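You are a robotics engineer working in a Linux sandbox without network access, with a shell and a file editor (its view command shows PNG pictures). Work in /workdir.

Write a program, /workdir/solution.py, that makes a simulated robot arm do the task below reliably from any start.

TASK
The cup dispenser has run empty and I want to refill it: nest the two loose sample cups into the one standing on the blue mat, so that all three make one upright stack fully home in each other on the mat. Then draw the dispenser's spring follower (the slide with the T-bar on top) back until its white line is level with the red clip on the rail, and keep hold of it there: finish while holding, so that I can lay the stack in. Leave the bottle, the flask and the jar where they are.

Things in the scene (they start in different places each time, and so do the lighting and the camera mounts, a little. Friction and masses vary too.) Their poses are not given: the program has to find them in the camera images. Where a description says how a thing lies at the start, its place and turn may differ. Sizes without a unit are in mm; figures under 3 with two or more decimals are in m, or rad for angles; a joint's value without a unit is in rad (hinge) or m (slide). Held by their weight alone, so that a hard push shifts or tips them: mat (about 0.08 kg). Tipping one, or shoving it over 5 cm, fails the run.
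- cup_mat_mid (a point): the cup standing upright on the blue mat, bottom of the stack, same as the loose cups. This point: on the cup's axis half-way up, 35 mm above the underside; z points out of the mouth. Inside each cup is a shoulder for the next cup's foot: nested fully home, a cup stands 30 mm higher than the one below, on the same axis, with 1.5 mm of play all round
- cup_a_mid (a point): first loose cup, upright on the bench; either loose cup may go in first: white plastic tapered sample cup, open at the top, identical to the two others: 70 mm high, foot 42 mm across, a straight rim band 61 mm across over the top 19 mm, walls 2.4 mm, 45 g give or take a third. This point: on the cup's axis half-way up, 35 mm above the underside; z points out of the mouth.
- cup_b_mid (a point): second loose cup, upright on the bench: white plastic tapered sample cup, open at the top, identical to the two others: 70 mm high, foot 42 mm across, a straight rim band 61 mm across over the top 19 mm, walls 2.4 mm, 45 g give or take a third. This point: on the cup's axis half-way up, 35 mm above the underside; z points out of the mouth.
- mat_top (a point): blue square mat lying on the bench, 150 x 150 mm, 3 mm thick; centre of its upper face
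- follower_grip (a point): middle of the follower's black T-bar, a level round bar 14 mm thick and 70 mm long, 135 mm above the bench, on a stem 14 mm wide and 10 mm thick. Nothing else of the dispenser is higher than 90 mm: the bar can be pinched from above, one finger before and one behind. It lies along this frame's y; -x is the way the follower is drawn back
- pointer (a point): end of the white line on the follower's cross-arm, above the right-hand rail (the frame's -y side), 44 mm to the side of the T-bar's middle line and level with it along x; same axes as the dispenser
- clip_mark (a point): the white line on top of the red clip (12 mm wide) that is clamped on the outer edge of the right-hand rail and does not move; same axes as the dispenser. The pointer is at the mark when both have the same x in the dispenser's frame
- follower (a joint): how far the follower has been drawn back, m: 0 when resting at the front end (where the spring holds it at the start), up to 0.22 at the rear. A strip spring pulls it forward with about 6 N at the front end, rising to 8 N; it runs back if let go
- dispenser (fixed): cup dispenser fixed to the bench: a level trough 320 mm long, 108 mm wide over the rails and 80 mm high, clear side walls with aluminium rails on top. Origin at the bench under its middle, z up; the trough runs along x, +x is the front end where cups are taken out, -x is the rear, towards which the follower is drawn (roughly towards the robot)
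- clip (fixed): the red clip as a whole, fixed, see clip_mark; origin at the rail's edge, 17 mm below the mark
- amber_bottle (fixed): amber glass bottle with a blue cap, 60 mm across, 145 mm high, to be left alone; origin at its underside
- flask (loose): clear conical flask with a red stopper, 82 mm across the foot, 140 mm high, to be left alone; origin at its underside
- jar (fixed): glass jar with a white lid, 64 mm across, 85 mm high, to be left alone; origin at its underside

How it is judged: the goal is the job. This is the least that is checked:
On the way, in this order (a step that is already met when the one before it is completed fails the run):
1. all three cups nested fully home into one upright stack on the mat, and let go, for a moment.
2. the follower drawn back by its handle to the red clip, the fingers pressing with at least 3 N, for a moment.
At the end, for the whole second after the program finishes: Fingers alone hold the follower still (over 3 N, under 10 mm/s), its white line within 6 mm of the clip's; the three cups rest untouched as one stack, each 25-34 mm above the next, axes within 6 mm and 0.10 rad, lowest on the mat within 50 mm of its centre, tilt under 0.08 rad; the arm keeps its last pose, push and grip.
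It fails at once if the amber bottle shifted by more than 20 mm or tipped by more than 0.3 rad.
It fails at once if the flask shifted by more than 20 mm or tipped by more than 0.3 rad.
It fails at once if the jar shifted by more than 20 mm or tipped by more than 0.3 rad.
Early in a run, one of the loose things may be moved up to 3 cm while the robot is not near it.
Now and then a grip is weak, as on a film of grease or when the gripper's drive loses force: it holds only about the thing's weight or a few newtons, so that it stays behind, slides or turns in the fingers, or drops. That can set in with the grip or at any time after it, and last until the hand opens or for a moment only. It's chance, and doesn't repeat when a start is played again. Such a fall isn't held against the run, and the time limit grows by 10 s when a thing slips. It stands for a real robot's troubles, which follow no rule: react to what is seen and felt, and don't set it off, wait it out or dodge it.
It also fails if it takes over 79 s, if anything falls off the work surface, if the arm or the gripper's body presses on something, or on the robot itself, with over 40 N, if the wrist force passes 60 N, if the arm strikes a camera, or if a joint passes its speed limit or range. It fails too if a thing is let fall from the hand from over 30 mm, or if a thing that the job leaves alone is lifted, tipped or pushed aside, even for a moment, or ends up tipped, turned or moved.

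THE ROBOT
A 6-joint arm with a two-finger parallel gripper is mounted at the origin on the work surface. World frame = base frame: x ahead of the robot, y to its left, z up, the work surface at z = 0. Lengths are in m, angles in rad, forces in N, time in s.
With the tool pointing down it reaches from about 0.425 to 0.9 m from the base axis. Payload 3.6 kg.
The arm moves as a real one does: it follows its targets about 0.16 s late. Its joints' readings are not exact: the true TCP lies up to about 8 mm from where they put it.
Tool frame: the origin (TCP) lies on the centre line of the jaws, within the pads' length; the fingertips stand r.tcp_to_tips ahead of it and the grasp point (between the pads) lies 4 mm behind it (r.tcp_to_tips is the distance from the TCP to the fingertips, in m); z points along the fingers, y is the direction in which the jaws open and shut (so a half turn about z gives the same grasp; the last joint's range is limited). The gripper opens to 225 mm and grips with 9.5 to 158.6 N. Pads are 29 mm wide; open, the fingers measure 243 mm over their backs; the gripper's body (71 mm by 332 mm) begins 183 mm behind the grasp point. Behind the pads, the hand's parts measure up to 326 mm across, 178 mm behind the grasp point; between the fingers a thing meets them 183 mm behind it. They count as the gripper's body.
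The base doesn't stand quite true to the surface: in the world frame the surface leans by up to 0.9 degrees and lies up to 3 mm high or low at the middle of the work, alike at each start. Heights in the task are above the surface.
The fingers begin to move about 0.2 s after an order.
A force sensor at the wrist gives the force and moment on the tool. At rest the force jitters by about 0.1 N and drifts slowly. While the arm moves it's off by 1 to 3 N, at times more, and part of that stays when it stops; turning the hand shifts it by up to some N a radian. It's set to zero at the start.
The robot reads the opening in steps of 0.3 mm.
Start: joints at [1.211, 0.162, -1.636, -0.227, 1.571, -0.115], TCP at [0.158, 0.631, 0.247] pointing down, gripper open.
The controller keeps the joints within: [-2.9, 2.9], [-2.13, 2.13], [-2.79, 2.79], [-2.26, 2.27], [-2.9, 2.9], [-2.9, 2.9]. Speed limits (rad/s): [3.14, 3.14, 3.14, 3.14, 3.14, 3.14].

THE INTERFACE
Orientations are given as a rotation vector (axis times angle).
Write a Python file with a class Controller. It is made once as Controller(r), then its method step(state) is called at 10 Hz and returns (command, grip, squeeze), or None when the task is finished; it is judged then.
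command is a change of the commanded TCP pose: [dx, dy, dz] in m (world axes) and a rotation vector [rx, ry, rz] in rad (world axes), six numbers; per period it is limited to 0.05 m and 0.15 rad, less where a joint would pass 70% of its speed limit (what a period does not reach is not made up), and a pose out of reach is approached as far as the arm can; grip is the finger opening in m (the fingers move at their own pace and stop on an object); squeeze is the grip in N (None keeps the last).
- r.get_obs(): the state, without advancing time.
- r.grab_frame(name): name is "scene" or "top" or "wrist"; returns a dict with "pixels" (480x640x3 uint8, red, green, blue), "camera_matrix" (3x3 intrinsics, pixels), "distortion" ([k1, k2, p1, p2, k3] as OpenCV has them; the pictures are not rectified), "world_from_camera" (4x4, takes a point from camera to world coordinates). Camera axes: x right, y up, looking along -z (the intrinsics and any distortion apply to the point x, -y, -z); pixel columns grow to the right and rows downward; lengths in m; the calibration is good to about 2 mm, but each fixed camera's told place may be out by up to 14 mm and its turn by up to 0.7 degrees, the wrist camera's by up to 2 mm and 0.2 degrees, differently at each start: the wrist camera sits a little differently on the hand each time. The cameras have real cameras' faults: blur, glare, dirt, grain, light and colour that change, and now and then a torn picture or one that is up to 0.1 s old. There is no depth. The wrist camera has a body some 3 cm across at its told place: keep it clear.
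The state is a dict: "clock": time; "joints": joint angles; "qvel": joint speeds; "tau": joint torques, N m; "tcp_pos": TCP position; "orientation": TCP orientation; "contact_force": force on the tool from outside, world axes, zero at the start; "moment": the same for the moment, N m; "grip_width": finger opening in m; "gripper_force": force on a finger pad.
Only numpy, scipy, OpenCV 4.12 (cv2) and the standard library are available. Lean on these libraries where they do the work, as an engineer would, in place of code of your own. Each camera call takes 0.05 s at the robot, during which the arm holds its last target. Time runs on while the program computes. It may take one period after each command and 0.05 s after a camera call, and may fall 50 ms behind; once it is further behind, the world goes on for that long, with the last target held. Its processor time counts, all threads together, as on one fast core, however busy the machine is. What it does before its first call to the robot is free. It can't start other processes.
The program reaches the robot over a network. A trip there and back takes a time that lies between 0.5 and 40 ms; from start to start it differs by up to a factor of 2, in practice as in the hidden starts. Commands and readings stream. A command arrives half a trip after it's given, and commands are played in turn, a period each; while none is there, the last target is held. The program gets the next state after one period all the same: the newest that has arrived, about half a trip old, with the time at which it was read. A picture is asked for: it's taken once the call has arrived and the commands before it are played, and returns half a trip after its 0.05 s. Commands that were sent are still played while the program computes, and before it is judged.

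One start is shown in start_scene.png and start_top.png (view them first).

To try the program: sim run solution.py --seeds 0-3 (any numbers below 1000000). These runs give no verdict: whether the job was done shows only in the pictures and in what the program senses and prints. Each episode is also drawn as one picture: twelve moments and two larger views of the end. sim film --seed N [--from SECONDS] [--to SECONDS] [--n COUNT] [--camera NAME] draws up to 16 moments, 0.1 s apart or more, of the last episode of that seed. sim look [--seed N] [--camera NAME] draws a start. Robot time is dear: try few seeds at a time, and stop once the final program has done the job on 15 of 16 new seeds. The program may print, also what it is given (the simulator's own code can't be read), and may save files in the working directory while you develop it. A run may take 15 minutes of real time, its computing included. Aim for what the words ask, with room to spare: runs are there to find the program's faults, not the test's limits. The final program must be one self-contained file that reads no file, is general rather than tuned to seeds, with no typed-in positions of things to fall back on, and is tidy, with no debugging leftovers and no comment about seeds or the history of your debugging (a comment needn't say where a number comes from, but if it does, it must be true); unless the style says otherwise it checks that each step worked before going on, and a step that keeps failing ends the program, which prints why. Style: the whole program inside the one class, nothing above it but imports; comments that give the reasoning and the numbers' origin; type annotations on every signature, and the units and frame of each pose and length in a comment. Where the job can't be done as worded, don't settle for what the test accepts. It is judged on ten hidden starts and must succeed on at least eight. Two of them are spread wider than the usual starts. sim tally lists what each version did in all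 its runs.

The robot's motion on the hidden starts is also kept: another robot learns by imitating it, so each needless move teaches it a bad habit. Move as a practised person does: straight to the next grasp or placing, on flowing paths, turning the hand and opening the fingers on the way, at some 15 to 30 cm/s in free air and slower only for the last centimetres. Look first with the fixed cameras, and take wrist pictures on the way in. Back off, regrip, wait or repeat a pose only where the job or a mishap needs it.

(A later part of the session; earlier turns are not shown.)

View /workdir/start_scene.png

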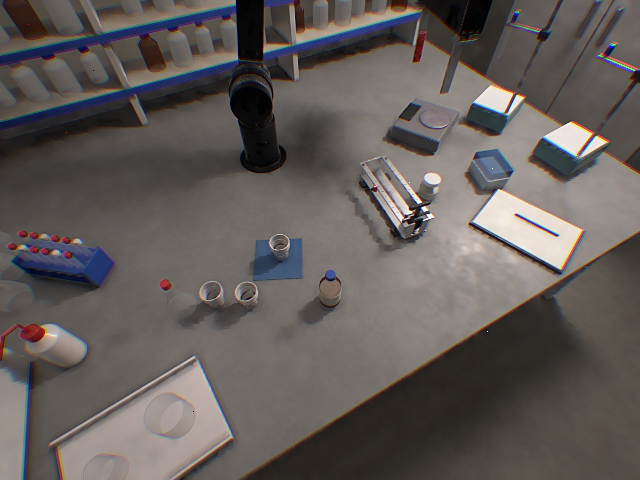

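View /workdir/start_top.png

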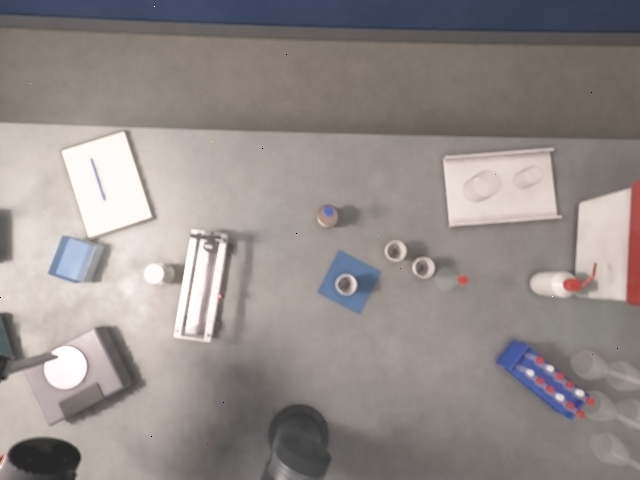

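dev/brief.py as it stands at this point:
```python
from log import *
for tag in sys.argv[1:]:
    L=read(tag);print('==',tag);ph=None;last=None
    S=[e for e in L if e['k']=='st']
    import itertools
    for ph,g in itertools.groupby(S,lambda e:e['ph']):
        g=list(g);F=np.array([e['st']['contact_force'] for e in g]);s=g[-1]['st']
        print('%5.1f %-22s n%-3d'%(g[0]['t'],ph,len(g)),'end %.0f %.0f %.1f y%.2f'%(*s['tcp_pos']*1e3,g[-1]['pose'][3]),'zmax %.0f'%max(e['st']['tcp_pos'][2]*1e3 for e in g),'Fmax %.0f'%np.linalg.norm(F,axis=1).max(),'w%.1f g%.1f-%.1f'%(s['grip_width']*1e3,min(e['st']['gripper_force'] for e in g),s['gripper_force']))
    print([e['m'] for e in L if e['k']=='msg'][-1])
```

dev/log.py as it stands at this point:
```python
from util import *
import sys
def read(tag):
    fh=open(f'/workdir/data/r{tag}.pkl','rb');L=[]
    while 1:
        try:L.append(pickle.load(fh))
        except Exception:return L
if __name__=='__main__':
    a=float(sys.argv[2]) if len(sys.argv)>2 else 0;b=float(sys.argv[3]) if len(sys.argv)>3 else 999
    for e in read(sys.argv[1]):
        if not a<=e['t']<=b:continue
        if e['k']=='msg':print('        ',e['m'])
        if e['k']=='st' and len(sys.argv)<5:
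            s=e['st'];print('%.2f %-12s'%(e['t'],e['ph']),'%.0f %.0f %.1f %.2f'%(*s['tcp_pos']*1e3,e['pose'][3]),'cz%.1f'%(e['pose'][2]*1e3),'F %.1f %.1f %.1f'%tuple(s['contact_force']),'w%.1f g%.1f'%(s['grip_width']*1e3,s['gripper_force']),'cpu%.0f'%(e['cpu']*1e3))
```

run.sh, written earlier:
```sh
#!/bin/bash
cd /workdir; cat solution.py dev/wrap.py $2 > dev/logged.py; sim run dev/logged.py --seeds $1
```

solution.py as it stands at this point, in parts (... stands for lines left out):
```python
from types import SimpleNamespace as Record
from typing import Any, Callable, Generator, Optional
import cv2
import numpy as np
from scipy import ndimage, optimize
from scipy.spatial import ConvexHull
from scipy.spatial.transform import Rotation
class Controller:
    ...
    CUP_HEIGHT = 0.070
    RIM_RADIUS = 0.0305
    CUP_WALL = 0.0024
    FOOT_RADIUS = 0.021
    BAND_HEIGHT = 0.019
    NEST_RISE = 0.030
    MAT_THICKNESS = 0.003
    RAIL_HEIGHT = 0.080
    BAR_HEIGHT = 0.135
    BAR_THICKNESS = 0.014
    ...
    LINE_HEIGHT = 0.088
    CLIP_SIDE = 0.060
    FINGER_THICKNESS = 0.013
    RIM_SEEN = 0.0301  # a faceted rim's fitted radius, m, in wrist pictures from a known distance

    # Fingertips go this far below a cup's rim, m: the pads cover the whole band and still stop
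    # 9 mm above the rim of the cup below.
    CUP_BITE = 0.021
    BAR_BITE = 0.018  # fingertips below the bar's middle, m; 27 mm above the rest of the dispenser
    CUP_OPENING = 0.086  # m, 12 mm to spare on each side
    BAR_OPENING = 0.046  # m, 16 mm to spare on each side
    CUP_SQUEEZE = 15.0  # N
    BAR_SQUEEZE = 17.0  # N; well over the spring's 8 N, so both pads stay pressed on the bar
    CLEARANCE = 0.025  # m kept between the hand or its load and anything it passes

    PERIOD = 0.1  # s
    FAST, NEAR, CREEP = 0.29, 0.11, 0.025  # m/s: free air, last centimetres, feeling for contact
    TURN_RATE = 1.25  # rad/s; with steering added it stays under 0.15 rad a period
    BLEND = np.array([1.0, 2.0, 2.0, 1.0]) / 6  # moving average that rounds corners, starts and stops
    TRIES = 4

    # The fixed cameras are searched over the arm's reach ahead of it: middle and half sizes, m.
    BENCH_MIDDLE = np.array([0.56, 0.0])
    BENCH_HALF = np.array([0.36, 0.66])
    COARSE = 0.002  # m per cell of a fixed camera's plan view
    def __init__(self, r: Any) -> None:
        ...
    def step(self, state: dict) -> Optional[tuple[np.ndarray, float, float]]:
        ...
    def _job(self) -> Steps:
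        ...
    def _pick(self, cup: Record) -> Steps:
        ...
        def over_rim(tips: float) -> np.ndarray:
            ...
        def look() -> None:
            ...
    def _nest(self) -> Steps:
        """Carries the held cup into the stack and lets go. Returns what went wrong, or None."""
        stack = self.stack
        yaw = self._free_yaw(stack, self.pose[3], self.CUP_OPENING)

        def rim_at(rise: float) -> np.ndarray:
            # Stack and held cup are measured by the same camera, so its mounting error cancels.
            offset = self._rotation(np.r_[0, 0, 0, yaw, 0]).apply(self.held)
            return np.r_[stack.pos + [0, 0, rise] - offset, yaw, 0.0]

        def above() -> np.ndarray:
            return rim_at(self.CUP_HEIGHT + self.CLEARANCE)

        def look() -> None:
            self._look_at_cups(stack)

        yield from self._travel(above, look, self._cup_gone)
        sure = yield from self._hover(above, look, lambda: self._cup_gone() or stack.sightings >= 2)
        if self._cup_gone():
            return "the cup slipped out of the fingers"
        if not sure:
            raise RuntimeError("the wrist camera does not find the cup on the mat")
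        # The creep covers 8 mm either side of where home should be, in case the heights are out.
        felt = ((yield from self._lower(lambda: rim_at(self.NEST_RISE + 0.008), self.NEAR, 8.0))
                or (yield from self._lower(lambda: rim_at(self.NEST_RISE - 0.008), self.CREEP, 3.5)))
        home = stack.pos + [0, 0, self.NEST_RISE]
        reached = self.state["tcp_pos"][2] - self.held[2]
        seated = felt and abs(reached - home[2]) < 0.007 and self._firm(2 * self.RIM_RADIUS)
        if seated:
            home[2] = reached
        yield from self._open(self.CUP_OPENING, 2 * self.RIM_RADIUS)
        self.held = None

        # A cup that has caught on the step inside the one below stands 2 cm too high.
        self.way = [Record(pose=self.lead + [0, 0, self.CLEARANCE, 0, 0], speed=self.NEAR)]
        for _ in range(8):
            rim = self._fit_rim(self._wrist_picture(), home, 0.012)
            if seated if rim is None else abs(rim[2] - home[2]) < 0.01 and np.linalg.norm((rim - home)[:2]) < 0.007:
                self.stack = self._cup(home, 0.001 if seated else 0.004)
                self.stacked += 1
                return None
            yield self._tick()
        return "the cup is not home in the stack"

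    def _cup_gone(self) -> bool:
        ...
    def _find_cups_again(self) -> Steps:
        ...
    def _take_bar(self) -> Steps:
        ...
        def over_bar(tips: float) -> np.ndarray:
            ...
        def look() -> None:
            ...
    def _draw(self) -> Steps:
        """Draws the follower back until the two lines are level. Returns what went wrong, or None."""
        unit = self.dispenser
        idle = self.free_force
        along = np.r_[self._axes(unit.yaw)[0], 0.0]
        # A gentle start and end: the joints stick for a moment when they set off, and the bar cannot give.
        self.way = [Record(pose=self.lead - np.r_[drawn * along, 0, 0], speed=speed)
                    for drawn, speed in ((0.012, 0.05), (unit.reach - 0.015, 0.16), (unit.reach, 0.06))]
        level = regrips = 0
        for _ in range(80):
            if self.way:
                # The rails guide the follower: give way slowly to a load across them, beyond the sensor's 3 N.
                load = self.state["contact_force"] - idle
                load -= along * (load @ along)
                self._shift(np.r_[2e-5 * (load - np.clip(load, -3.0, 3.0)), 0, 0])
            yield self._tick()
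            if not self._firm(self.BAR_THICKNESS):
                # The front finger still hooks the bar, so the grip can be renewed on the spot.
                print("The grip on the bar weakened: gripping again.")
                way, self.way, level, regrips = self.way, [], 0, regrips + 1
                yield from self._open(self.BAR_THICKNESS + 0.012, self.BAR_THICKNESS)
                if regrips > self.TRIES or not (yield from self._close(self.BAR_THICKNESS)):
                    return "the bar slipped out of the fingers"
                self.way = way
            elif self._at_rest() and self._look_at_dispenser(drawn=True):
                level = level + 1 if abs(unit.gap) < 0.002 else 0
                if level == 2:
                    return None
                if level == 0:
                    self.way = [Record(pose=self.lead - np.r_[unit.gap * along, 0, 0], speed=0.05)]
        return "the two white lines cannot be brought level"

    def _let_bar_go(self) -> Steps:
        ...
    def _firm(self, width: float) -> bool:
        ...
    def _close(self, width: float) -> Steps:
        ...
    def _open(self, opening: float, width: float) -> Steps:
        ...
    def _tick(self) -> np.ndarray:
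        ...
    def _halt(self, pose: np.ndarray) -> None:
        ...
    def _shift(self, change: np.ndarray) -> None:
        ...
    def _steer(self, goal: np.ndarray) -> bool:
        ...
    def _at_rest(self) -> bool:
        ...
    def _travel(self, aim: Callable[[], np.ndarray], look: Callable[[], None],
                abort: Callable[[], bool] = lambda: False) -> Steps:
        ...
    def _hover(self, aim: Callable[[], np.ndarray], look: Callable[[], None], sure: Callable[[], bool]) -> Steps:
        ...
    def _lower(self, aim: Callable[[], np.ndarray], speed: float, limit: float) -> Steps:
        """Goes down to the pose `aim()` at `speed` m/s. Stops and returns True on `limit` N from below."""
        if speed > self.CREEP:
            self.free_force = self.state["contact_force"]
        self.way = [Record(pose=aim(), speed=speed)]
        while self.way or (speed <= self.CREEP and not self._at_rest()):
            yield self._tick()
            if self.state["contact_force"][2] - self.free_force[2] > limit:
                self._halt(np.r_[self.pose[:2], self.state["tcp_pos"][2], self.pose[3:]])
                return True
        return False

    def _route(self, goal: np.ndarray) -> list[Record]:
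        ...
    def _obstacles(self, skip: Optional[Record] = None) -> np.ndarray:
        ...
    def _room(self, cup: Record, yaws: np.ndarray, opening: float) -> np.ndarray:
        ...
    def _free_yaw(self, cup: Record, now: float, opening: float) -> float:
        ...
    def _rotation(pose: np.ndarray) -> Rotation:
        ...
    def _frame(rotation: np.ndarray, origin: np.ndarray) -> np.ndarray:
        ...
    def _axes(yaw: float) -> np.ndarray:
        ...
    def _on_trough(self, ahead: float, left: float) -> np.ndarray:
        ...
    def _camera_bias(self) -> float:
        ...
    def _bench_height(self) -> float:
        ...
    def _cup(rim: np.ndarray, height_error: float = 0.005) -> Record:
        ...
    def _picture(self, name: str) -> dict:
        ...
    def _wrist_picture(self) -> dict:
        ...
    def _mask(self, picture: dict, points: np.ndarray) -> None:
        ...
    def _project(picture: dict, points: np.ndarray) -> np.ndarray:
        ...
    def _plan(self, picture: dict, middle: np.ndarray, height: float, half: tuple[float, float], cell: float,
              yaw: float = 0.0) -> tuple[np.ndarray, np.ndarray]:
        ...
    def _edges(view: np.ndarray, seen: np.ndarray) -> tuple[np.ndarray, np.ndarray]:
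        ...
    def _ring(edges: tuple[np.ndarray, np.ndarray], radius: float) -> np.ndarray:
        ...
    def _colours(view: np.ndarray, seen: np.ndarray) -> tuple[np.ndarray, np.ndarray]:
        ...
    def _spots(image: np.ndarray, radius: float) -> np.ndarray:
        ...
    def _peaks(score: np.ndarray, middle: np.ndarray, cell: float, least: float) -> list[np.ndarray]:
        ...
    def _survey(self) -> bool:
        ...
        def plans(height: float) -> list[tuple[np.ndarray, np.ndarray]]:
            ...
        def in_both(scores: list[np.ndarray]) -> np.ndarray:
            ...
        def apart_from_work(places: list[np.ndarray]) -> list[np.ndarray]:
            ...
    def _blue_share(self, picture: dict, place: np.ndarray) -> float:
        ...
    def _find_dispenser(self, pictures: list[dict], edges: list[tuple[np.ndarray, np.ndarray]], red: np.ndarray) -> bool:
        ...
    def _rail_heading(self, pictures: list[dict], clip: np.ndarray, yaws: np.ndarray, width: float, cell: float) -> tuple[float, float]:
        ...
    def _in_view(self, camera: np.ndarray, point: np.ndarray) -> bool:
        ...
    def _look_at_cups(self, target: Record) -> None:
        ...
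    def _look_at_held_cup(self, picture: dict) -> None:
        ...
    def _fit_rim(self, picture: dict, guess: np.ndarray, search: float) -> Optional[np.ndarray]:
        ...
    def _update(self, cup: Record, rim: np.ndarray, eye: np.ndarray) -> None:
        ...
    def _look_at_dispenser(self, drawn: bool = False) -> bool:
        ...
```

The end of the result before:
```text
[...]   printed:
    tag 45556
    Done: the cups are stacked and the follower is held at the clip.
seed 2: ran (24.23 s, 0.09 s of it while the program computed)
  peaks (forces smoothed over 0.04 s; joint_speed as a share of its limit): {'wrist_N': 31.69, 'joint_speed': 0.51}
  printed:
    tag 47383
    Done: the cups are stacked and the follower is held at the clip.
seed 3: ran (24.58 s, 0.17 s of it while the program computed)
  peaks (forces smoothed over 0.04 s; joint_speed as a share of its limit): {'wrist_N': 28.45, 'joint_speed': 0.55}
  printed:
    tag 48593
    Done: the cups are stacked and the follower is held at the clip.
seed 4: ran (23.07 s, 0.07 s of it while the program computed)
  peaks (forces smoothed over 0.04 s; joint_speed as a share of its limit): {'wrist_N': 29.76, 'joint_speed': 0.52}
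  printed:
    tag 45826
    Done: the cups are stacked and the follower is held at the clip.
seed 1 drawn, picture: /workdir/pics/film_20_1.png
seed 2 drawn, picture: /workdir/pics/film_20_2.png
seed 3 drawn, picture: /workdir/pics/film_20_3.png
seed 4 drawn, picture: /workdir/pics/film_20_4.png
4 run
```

```bash
cd /workdir; python3 dev/brief.py 45556 47383 48593 45826; python3 dev/log.py 47383 0 99 m | cut -c1-200; python3 dev/log.py 47383 19.5
```

View /workdir/pics/film_20_1.png

```text
== 45556
  0.0 pick/travel            n35  end 615 -131 116.2 y1.38 zmax 246 Fmax 4 w86.1 g0.0-0.0
  3.9 pick/hover             n1   end 625 -145 114.6 y1.38 zmax 115 Fmax 1 w86.1 g0.0-0.0
  4.0 pick/lower             n5   end 646 -183 100.1 y1.38 zmax 112 Fmax 3 w86.1 g0.0-0.0
  4.6 pick/close             n7   end 642 -183 57.6 y1.38 zmax 89 Fmax 1 w66.9 g0.0-0.0
  5.3 nest/travel            n13  end 468 -111 156.4 y1.38 zmax 156 Fmax 5 w60.6 g15.0-15.0
  6.9 nest/lower             n14  end 421 -90 88.8 y1.38 zmax 156 Fmax 2 w60.6 g15.0-15.0
  8.4 nest/open              n4   end 422 -91 85.2 y1.38 zmax 87 Fmax 28 w67.2 g0.0-0.0
  8.8 pick/travel            n15  end 466 -323 174.0 y0.33 zmax 174 Fmax 4 w86.1 g0.0-0.0
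 10.5 pick/hover             n3   end 474 -374 133.6 y0.33 zmax 165 Fmax 3 w86.1 g0.0-0.0
 11.0 pick/lower             n5   end 460 -394 95.8 y0.33 zmax 118 Fmax 1 w86.1 g0.0-0.0
 11.6 pick/close             n7   end 460 -396 56.1 y0.33 zmax 86 Fmax 1 w66.9 g0.0-0.0
 12.3 nest/travel            n18  end 432 -146 185.0 y0.33 zmax 185 Fmax 4 w61.5 g15.0-15.0
 14.5 nest/lower             n13  end 423 -89 119.4 y0.33 zmax 185 Fmax 2 w61.5 g15.0-15.0
 15.8 nest/open              n4   end 423 -89 115.5 y0.33 zmax 117 Fmax 24 w67.8 g0.0-0.0
 16.2 take_bar/travel        n20  end 564 267 179.5 y-1.29 zmax 179 Fmax 4 w58.1 g0.0-0.0
 18.4 take_bar/hover         n2   end 573 298 178.0 y-1.29 zmax 180 Fmax 2 w46.0 g0.0-0.0
 18.8 take_bar/lower         n5   end 583 315 165.4 y-1.29 zmax 176 Fmax 3 w46.0 g0.0-0.0
 19.3 take_bar/close         n7   end 583 315 122.2 y-1.29 zmax 157 Fmax 2 w26.9 g0.0-0.0
 20.0 draw                   n20  end 427 271 120.5 y-1.29 zmax 122 Fmax 25 w13.7 g8.8-17.0
 22.1                        n1   end 427 271 120.5 y-1.29 zmax 121 Fmax 11 w13.7 g17.0-17.0
disp True namespace(clip=array([0.44637161, 0.21202658]), yaw=0.2777764689922333, sightings=2, reach=np.float64(0.1635), gap=np.float64(-0.0015))
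== 47383
  0.0 pick/travel            n35  end 495 -190 118.2 y0.79 zmax 246 Fmax 4 w86.1 g0.0-0.0
  3.8 pick/hover             n3   end 510 -243 109.9 y0.79 zmax 116 Fmax 1 w86.1 g0.0-0.0
  4.3 pick/lower             n5   end 516 -234 97.9 y0.79 zmax 110 Fmax 3 w86.1 g0.0-0.0
  4.9 pick/close             n7   end 514 -230 57.4 y0.79 zmax 87 Fmax 1 w65.8 g0.0-0.0
  5.6 nest/travel            n10  end 467 -176 154.0 y0.79 zmax 154 Fmax 6 w60.1 g15.0-15.0
  6.8 nest/lower             n13  end 433 -140 89.9 y0.79 zmax 154 Fmax 3 w60.1 g15.0-15.0
  8.2 nest/open              n4   end 432 -139 85.7 y0.79 zmax 89 Fmax 33 w67.5 g0.0-0.0
  8.6 pick/travel            n14  end 507 -332 120.4 y0.62 zmax 137 Fmax 4 w86.1 g0.0-0.0
 10.3 pick/hover             n1   end 517 -356 116.1 y0.62 zmax 116 Fmax 1 w86.1 g0.0-0.0
 10.4 pick/lower             n5   end 525 -394 99.1 y0.62 zmax 113 Fmax 3 w86.1 g0.0-0.0
 11.0 pick/close             n7   end 521 -392 56.2 y0.62 zmax 87 Fmax 1 w65.8 g0.0-0.0
 11.7 nest/travel            n14  end 453 -192 185.4 y0.62 zmax 185 Fmax 7 w61.5 g15.0-15.0
 13.4 nest/lower             n14  end 434 -139 117.5 y0.62 zmax 186 Fmax 2 w61.5 g15.0-15.0
 14.8 nest/open              n4   end 434 -139 114.4 y0.62 zmax 117 Fmax 31 w68.9 g0.0-0.0
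 15.2 take_bar/travel        n26  end 631 150 179.9 y-1.81 zmax 180 Fmax 2 w46.0 g0.0-0.0
 18.1 take_bar/hover         n1   end 640 164 180.0 y-1.81 zmax 180 Fmax 1 w46.0 g0.0-0.0
 18.2 take_bar/lower         n5   end 658 200 165.7 y-1.81 zmax 179 Fmax 2 w46.0 g0.0-0.0
 18.8 take_bar/close         n7   end 654 200 121.6 y-1.81 zmax 154 Fmax 1 w26.0 g0.0-0.0
 19.5 draw                   n31  end 507 236 119.7 y-1.81 zmax 122 Fmax 26 w13.7 g13.9-17.0
 22.9                        n1   end 508 236 119.7 y-1.81 zmax 120 Fmax 8 w13.7 g17.0-17.0
disp True namespace(clip=array([0.49248267, 0.1771719 ]), yaw=-0.23992682433128357, sightings=2, reach=np.float64(0.154), gap=np.float64(0.0005))
== 48593
  0.0 pick/travel            n39  end 553 -286 116.4 y0.66 zmax 246 Fmax 3 w86.1 g0.0-0.0
  4.4 pick/hover             n3   end 568 -332 110.3 y0.66 zmax 114 Fmax 2 w86.1 g0.0-0.0
  4.9 pick/lower             n5   end 550 -327 99.4 y0.66 zmax 110 Fmax 2 w86.1 g0.0-0.0
  5.4 pick/close             n7   end 549 -327 58.9 y0.66 zmax 91 Fmax 1 w65.8 g0.0-0.0
  6.1 nest/travel            n11  end 504 -205 158.7 y0.66 zmax 159 Fmax 6 w60.6 g15.0-15.0
  7.5 nest/lower             n13  end 486 -161 91.6 y0.66 zmax 158 Fmax 2 w60.6 g15.0-15.0
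  8.9 nest/open              n4   end 486 -161 87.9 y0.66 zmax 90 Fmax 30 w67.8 g0.0-0.0
  9.3 pick/travel            n14  end 519 -367 119.1 y0.37 zmax 138 Fmax 5 w86.1 g0.0-0.0
 10.9 pick/hover             n1   end 522 -386 116.2 y0.37 zmax 116 Fmax 1 w86.1 g0.0-0.0
 11.1 pick/lower             n5   end 529 -419 100.4 y0.37 zmax 113 Fmax 3 w86.1 g0.0-0.0
 11.7 pick/close             n7   end 527 -414 58.1 y0.37 zmax 89 Fmax 2 w65.8 g0.0-0.0
 12.3 nest/travel            n14  end 497 -206 187.5 y0.37 zmax 188 Fmax 5 w61.5 g15.0-15.0
 14.0 nest/lower             n13  end 487 -161 121.9 y0.37 zmax 187 Fmax 2 w61.5 g15.0-15.0
 15.4 nest/open              n4   end 488 -161 118.6 y0.37 zmax 119 Fmax 20 w68.9 g0.0-0.0
 15.8 take_bar/travel        n22  end 634 211 180.0 y-1.52 zmax 180 Fmax 4 w47.5 g0.0-0.0
 18.2 take_bar/hover         n2   end 649 249 180.2 y-1.52 zmax 180 Fmax 1 w46.0 g0.0-0.0
 18.5 take_bar/lower         n5   end 653 282 168.4 y-1.52 zmax 179 Fmax 3 w46.0 g0.0-0.0
 19.1 take_bar/close         n7   end 650 282 124.4 y-1.52 zmax 157 Fmax 1 w26.0 g0.0-0.0
 19.8 draw                   n32  end 481 273 122.4 y-1.52 zmax 124 Fmax 25 w13.7 g13.8-17.0
 23.2                        n1   end 481 273 122.3 y-1.52 zmax 122 Fmax 9 w13.7 g17.0-17.0
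disp True namespace(clip=array([0.48567508, 0.21256508]), yaw=0.05422518774867058, sightings=2, reach=np.float64(0.17), gap=np.float64(-0.0005))
== 45826
  0.0 pick/travel            n34  end 543 -125 116.8 y1.20 zmax 246 Fmax 4 w86.1 g0.0-0.0
  3.7 pick/hover             n1   end 556 -151 112.5 y1.20 zmax 112 Fmax 1 w86.1 g0.0-0.0
  3.9 pick/lower             n5   end 581 -178 97.6 y1.20 zmax 111 Fmax 1 w86.1 g0.0-0.0
  4.5 pick/close             n7   end 583 -175 56.9 y1.20 zmax 90 Fmax 1 w66.9 g0.0-0.0
  5.2 nest/travel            n10  end 513 -127 152.8 y1.20 zmax 153 Fmax 8 w61.5 g15.0-15.0
  6.3 nest/lower             n13  end 465 -94 89.4 y1.20 zmax 154 Fmax 2 w61.5 g15.0-15.0
  7.7 nest/open              n4   end 464 -94 85.2 y1.20 zmax 88 Fmax 32 w67.8 g0.0-0.0
  8.1 pick/travel            n15  end 429 -236 123.1 y0.01 zmax 136 Fmax 3 w86.1 g0.0-0.0
  9.9 pick/hover             n1   end 427 -246 119.9 y0.01 zmax 120 Fmax 1 w86.1 g0.0-0.0
 10.1 pick/lower             n5   end 424 -267 95.0 y0.01 zmax 114 Fmax 2 w86.1 g0.0-0.0
 10.6 pick/close             n7   end 424 -263 54.9 y0.01 zmax 85 Fmax 1 w66.9 g0.0-0.0
 11.3 nest/travel            n12  end 454 -137 178.5 y0.01 zmax 178 Fmax 4 w59.8 g15.0-15.0
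 12.8 nest/lower             n13  end 467 -95 119.6 y0.01 zmax 182 Fmax 4 w59.8 g15.0-15.0
 14.1 nest/open              n4   end 467 -95 115.6 y0.01 zmax 117 Fmax 23 w66.1 g0.0-0.0
 14.5 take_bar/travel        n21  end 598 173 179.6 y-1.81 zmax 180 Fmax 2 w46.0 g0.0-0.0
 16.9 take_bar/hover         n1   end 603 185 179.7 y-1.81 zmax 180 Fmax 1 w46.0 g0.0-0.0
 17.1 take_bar/lower         n5   end 626 223 166.1 y-1.81 zmax 179 Fmax 4 w46.0 g0.0-0.0
 17.6 take_bar/close         n7   end 626 222 122.5 y-1.81 zmax 157 Fmax 2 w26.9 g0.0-0.0
 18.3 draw                   n31  end 477 259 120.5 y-1.81 zmax 122 Fmax 26 w13.7 g8.6-17.0
 21.7                        n1   end 478 259 120.4 y-1.81 zmax 120 Fmax 9 w13.7 g17.0-17.0
disp True namespace(clip=array([0.46494518, 0.19916952]), yaw=-0.2402665032148361, sightings=2, reach=np.float64(0.153), gap=np.float64(-0.0015))
         survey stack [ 0.44  -0.138  0.073] loose [array([ 0.512, -0.254,  0.07 ]), array([ 0.528, -0.388,  0.07 ])] disp namespace(clip=array([0.508, 0.174]), yaw=-0.24392682433128357, sightings=0, 
         rim [ 440. -138.   73.] -> None
         rim [ 512. -254.   70.] -> None
         rim [ 440. -138.   73.] -> [ 432.4 -140.    69.9]
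         rim [ 512. -254.   70.] -> [ 513.6 -230.2   68.3]
         rim [ 432.8 -139.9   71. ] -> [ 432.8 -140.2   70.5]
         rim [ 513.6 -230.    68.9] -> [ 513.9 -230.    69.4]
         rim [ 432.9 -140.2   71. ] -> [ 432.8 -140.2   70.4]
         rim [ 513.8 -230.    69.3] -> [ 513.9 -230.1   69.5]
         rim [ 432.9 -140.2   71. ] -> [ 432.9 -140.3   70.7]
         rim [ 513.9 -230.1   69.4] -> [ 514.  -230.1   69.5]
         rim [-0.3 -0.  12.2] -> [-1.  -0.6 10.5]
         rim [ 433.  -140.3   71.1] -> [ 432.8 -140.7   70.5]
         rim [-0.3 -0.2 12.2] -> [-0.8 -0.3 11.7]
         rim [ 433.  -140.5   71.1] -> [ 432.6 -140.5   70.1]
         rim [-0.3 -0.1 12.2] -> [-0.9 -0.3 10.9]
         rim [ 432.9 -140.5   70.9] -> [ 432.4 -139.9   69.8]
         rim [-0.3 -0.1 12.2] -> [-1.  -0.5 10.8]
         rim [ 432.7 -140.2   70.6] -> None
         rim [ 432.7 -140.2  100.9] -> [ 434.1 -141.2  100.5]
         rim [ 432.7 -140.2  100.9] -> [ 434.  -141.2  100.4]
         rim [ 434.1 -141.1  100.9] -> [ 434.  -141.   100.2]
         rim [ 434.1 -140.9  100.8] -> [ 434.2 -140.3  101.2]
         rim [ 528. -388.   70.] -> None
         rim [ 434.1 -140.5  101. ] -> [ 435.1 -141.3  102.3]
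         rim [ 528. -388.   70.] -> None
         rim [ 528. -388.   70.] -> [ 520.  -392.2   67.6]
         rim [ 520.1 -391.9   68.5] -> [ 520.2 -392.2   67.8]
         rim [-0.3 -0.1 12.2] -> [-0.7 -0.5 11.9]
         rim [-0.3 -0.2 12.2] -> [-0.8 -0.7 11.3]
         rim [-0.3 -0.3 12.2] -> [-1.  -0.6 10.3]
         rim [ 434.3 -140.6  101. ] -> [ 434.4 -139.3  102.3]
         rim [-0.3 -0.4 12.2] -> [-0.8 -0.5 10.8]
         rim [ 434.2 -139.7  101.2] -> [ 434.4 -139.6  102.1]
         rim [-0.3 -0.3 12.2] -> [-0.9 -0.8 10.3]
         rim [ 434.2 -139.6  101.1] -> [ 433.9 -139.9   99.7]
         rim [-0.3 -0.4 12.2] -> [-1.1 -1.   9.4]
         rim [ 434.1 -139.7  100.9] -> None
         rim [ 434.1 -139.7  128.9] -> [ 434.5 -140.6  128.2]
         disp False namespace(clip=array([0.508, 0.174]), yaw=-0.24392682433128357, sightings=0, reach=np.float64(0.146))
         disp False namespace(clip=array([0.508, 0.174]), yaw=-0.24392682433128357, sightings=0, reach=np.float64(0.146))
         disp False namespace(clip=array([0.508, 0.174]), yaw=-0.24392682433128357, sightings=0, reach=np.float64(0.146))
         disp True namespace(clip=array([0.49135526, 0.17792214]), yaw=-0.23992682433128357, sightings=1, reach=np.float64(0.154))
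         disp True namespace(clip=array([0.49135303, 0.17776982]), yaw=-0.23992682433128357, sightings=2, reach=np.float64(0.154))
         disp True namespace(clip=array([0.49251478, 0.17657311]), yaw=-0.23992682433128357, sightings=2, reach=np.float64(0.154), gap=np.float64(-0.003))
         disp True namespace(clip=array([0.49239856, 0.17653814]), yaw=-0.23992682433128357, sightings=2, reach=np.float64(0.154), gap=np.float64(-0.003))
         disp True namespace(clip=array([0.49243559, 0.17662414]), yaw=-0.23992682433128357, sightings=2, reach=np.float64(0.154), gap=np.float64(-0.003))
         disp True namespace(clip=array([0.49239995, 0.17666892]), yaw=-0.23992682433128357, sightings=2, reach=np.float64(0.154), gap=np.float64(0.0))
         disp True namespace(clip=array([0.49248267, 0.1771719 ]), yaw=-0.23992682433128357, sightings=2, reach=np.float64(0.154), gap=np.float64(0.0005))
19.50 draw         654 200 121.7 -1.81 cz120.9 F 5.1 -2.4 -3.6 w13.7 g13.9 cpu0
19.60 draw         654 200 121.7 -1.81 cz120.8 F 5.4 -2.1 -2.2 w13.7 g17.0 cpu0
19.70 draw         654 200 121.6 -1.81 cz120.8 F 4.8 -2.8 5.8 w13.7 g17.0 cpu1
19.80 draw         654 200 121.4 -1.81 cz120.9 F 5.8 -6.4 24.8 w13.7 g17.0 cpu0
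19.90 draw         652 201 121.4 -1.81 cz121.1 F 5.6 -6.5 24.9 w13.7 g17.0 cpu0
20.00 draw         645 203 121.3 -1.81 cz121.5 F 6.2 -7.2 23.8 w13.7 g17.0 cpu0
20.10 draw         634 205 121.2 -1.81 cz121.9 F 6.6 -6.1 20.9 w13.7 g17.0 cpu0
20.20 draw         620 208 121.1 -1.81 cz122.2 F 6.9 -4.6 17.4 w13.7 g17.0 cpu0
20.30 draw         605 212 120.9 -1.81 cz122.5 F 7.0 -4.2 13.3 w13.7 g17.0 cpu0
20.40 draw         589 216 120.7 -1.81 cz122.8 F 8.0 -2.3 9.0 w13.7 g17.0 cpu0
20.50 draw         573 220 120.5 -1.81 cz122.9 F 7.8 -0.3 4.9 w13.7 g17.0 cpu1
20.60 draw         557 224 120.4 -1.81 cz123.0 F 8.7 1.3 1.4 w13.7 g17.0 cpu0
20.70 draw         542 227 120.2 -1.81 cz123.0 F 8.8 3.1 -1.7 w13.7 g17.0 cpu0
20.80 draw         529 230 120.0 -1.81 cz123.0 F 8.3 3.7 -3.4 w13.7 g17.0 cpu0
20.90 draw         518 233 119.9 -1.81 cz123.0 F 8.0 3.8 -4.6 w13.7 g17.0 cpu0
21.00 draw         511 235 119.8 -1.81 cz123.0 F 8.8 5.0 -5.2 w13.7 g17.0 cpu0
21.10 draw         507 236 119.8 -1.81 cz123.0 F 9.1 5.4 -5.6 w13.7 g17.0 cpu0
21.20 draw         505 236 119.7 -1.81 cz123.0 F 8.8 5.2 -5.7 w13.7 g17.0 cpu0
         disp True namespace(clip=array([0.49251478, 0.17657311]), yaw=-0.23992682433128357, sightings=2, reach=np.float64(0.154), gap=np.float64(-0.003))
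21.30 draw         504 236 119.7 -1.81 cz123.0 F 9.2 5.4 -5.7 w13.7 g17.0 cpu12
21.47 draw         504 236 119.7 -1.81 cz123.0 F 9.4 5.3 -5.7 w13.7 g17.0 cpu0
21.57 draw         504 236 119.7 -1.81 cz123.0 F 9.6 5.3 -5.6 w13.7 g17.0 cpu0
21.67 draw         504 236 119.7 -1.81 cz122.9 F 9.3 5.3 -5.3 w13.7 g17.0 cpu0
         disp True namespace(clip=array([0.49239856, 0.17653814]), yaw=-0.23992682433128357, sightings=2, reach=np.float64(0.154), gap=np.float64(-0.003))
21.77 draw         504 236 119.7 -1.81 cz122.9 F 9.6 5.2 -5.6 w13.7 g17.0 cpu7
21.93 draw         504 236 119.7 -1.81 cz122.9 F 9.5 5.2 -5.6 w13.7 g17.0 cpu0
22.03 draw         504 236 119.7 -1.81 cz122.9 F 9.6 5.4 -5.6 w13.7 g17.0 cpu0
22.13 draw         504 236 119.7 -1.81 cz122.9 F 9.5 5.2 -5.5 w13.7 g17.0 cpu0
         disp True namespace(clip=array([0.49243559, 0.17662414]), yaw=-0.23992682433128357, sightings=2, reach=np.float64(0.154), gap=np.float64(-0.003))
22.23 draw         504 236 119.7 -1.81 cz122.9 F 8.5 3.2 -2.5 w13.7 g17.0 cpu14
22.40 draw         505 236 119.7 -1.81 cz122.9 F 5.9 -5.6 0.9 w13.7 g17.0 cpu0
22.50 draw         505 236 119.7 -1.81 cz122.9 F 5.8 -4.7 0.2 w13.7 g17.0 cpu0
22.60 draw         506 236 119.7 -1.81 cz122.9 F 5.9 -5.1 0.0 w13.7 g17.0 cpu0
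         disp True namespace(clip=array([0.49239995, 0.17666892]), yaw=-0.23992682433128357, sightings=2, reach=np.float64(0.154), gap=np.float64(0.0))
22.70 draw         507 236 119.7 -1.81 cz122.9 F 5.9 -5.4 0.4 w13.7 g17.0 cpu15
         disp True namespace(clip=array([0.49248267, 0.1771719 ]), yaw=-0.23992682433128357, sightings=2, reach=np.float64(0.154), gap=np.float64(0.0005))
22.87              508 236 119.7 -1.81 cz122.9 F 6.0 -5.7 0.2 w13.7 g17.0 cpu12
```

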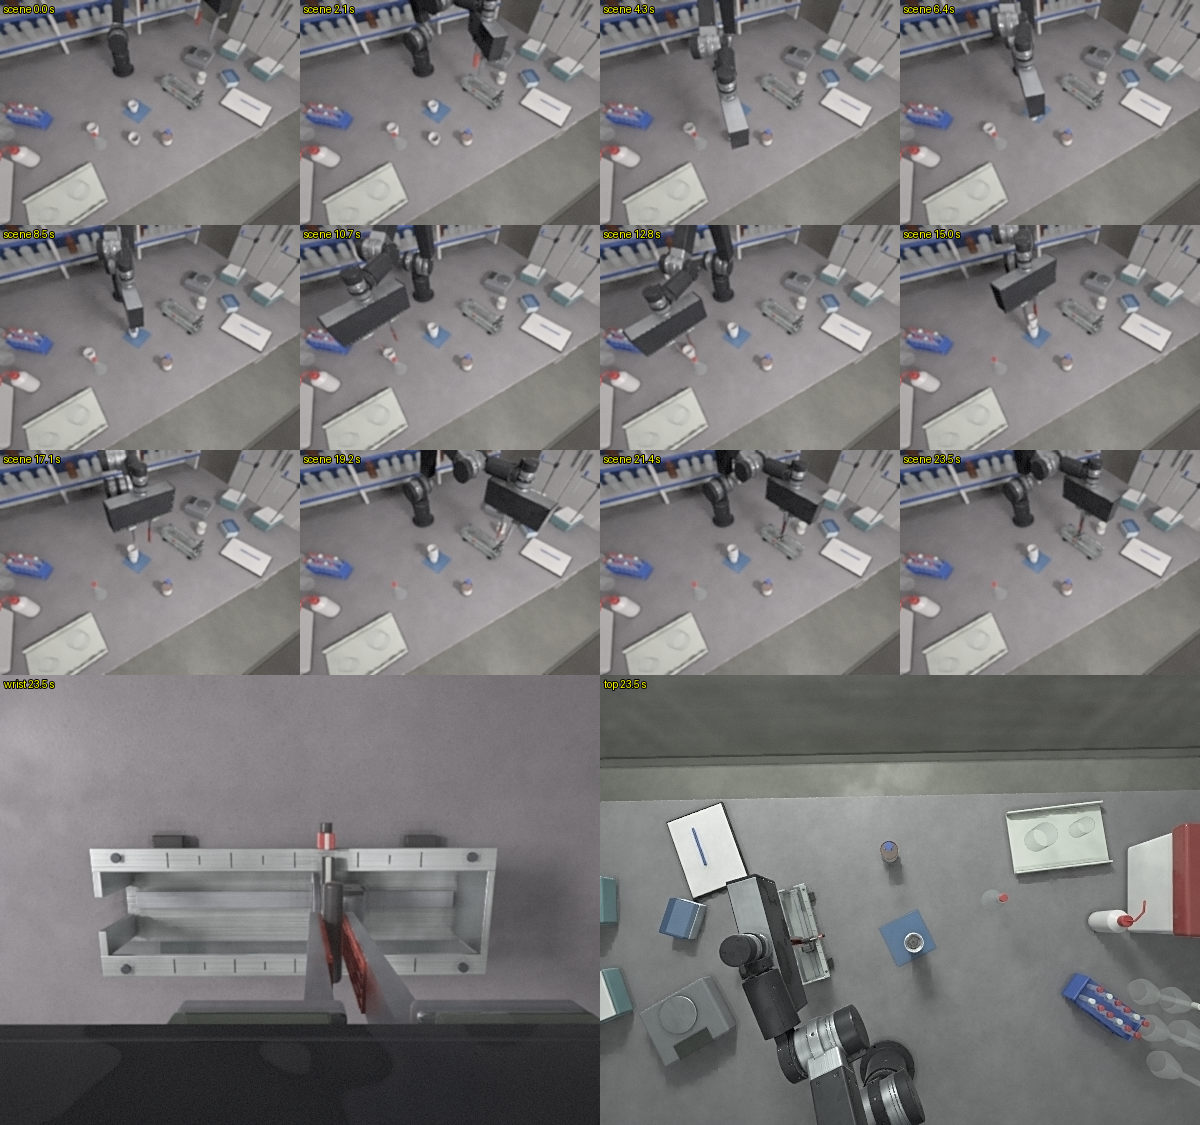

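```bash
cd /workdir; cat > dev/ed.py <<'E'
s=open('/workdir/solution.py').read()
def rep(a,b):
    global s
    assert s.count(a)>=1,a
    s=s.replace(a,b)
def block(a,b,new):
    global s
    i=s.index(a);j=s.index(b,i);s=s[:i]+new+s[j:]
def save(): open('/workdir/solution.py','w').write(s)
E
cd dev; python3 - <<'E'
from ed import *
rep("CUP_SQUEEZE = 15.0","CUP_SQUEEZE = 11.0")
rep("0.29, 0.11, 0.025","0.29, 0.11, 0.02")
rep('self.state["tcp_pos"][2], self.pose[3:]])','self.state["tcp_pos"][2] + 0.001, self.pose[3:]])')
rep("rim_at(self.NEST_RISE + 0.008)","rim_at(self.NEST_RISE + 0.006)")
rep("The creep covers 8 mm either side of where home should be","The creep runs from 6 mm above to 8 mm below where home should be")
rep("""((0.012, 0.05), (unit.reach - 0.015, 0.16), (unit.reach, 0.06))]""","""((0.012, 0.05), (stroke - 0.015, 0.16), (stroke, 0.06))]""")
rep("        # A gentle start and end","        stroke = (self.lead[:2] - unit.clip) @ along[:2] - self._camera_bias()\n        # A gentle start and end")
rep("""                if level == 0:
                    self.way = [Record(pose=self.lead - np.r_[unit.gap * along, 0, 0], speed=0.05)]
""","""                if level == 0:
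                    # Reckoned from where the arm is, since it takes a moment to follow so small a move.
                    move = (self.state["tcp_pos"] - self.lead[:3]) @ along - unit.gap
                    self.way = [Record(pose=self.lead + np.r_[move * along, 0, 0], speed=0.05)]
""")
save()
E
cd ..; dev/run.sh 5-12
```

```text
seed 5: ran (16.05 s, 0.09 s of it while the program computed)
  peaks (forces smoothed over 0.04 s; joint_speed as a share of its limit): {'wrist_N': 20.43, 'joint_speed': 0.21}
  printed:
    tag 46979
    Trying again: the cup is not where it was seen.
    Stopped: no recovery yet.
seed 6: ran (22.11 s, 0.09 s of it while the program computed)
  peaks (forces smoothed over 0.04 s; joint_speed as a share of its limit): {'wrist_N': 23.57, 'joint_speed': 0.48}
  printed:
    tag 49331
    Done: the cups are stacked and the follower is held at the clip.
seed 7: ran (15.57 s, 0.09 s of it while the program computed)
  peaks (forces smoothed over 0.04 s; joint_speed as a share of its limit): {'wrist_N': 21.65, 'joint_speed': 0.24}
  printed:
    tag 45051
    Trying again: the cup slipped out of the fingers.
    Stopped: no recovery yet.
seed 8: ran (22.81 s, 0.09 s of it while the program computed)
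  peaks (forces smoothed over 0.04 s; joint_speed as a share of its limit): {'wrist_N': 24.99, 'joint_speed': 0.57}
  printed:
    tag 49145
    Done: the cups are stacked and the follower is held at the clip.
seed 9: ran (22.41 s, 0.08 s of it while the program computed)
  peaks (forces smoothed over 0.04 s; joint_speed as a share of its limit): {'wrist_N': 23.35, 'joint_speed': 0.56}
  printed:
    tag 47504
    Done: the cups are stacked and the follower is held at the clip.
seed 10: ran (22.69 s, 0.08 s of it while the program computed)
  peaks (forces smoothed over 0.04 s; joint_speed as a share of its limit): {'wrist_N': 25.43, 'joint_speed': 0.48}
  printed:
    tag 49698
    Done: the cups are stacked and the follower is held at the clip.
seed 11: ran (23.07 s, 0.07 s of it while the program computed)
  peaks (forces smoothed over 0.04 s; joint_speed as a share of its limit): {'wrist_N': 24.29, 'joint_speed': 0.46}
  printed:
    tag 46214
    Done: the cups are stacked and the follower is held at the clip.
seed 12: ran (14.44 s, 0.11 s of it while the program computed)
  peaks (forces smoothed over 0.04 s; joint_speed as a share of its limit): {'wrist_N': 17.21, 'joint_speed': 0.3}
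  printed:
    tag 47516
    Trying again: the cup slipped out of the fingers.
    Stopped: no recovery yet.
seed 5 drawn, picture: /workdir/pics/film_28_5.png
seed 6 drawn, picture: /workdir/pics/film_28_6.png
seed 7 drawn, picture: /workdir/pics/film_28_7.png
seed 8 drawn, picture: /workdir/pics/film_28_8.png
seed 9 drawn, picture: /workdir/pics/film_28_9.png
seed 10 drawn, picture: /workdir/pics/film_28_10.png
seed 11 drawn, picture: /workdir/pics/film_28_11.png
seed 12 drawn, picture: /workdir/pics/film_28_12.png
8 run
```

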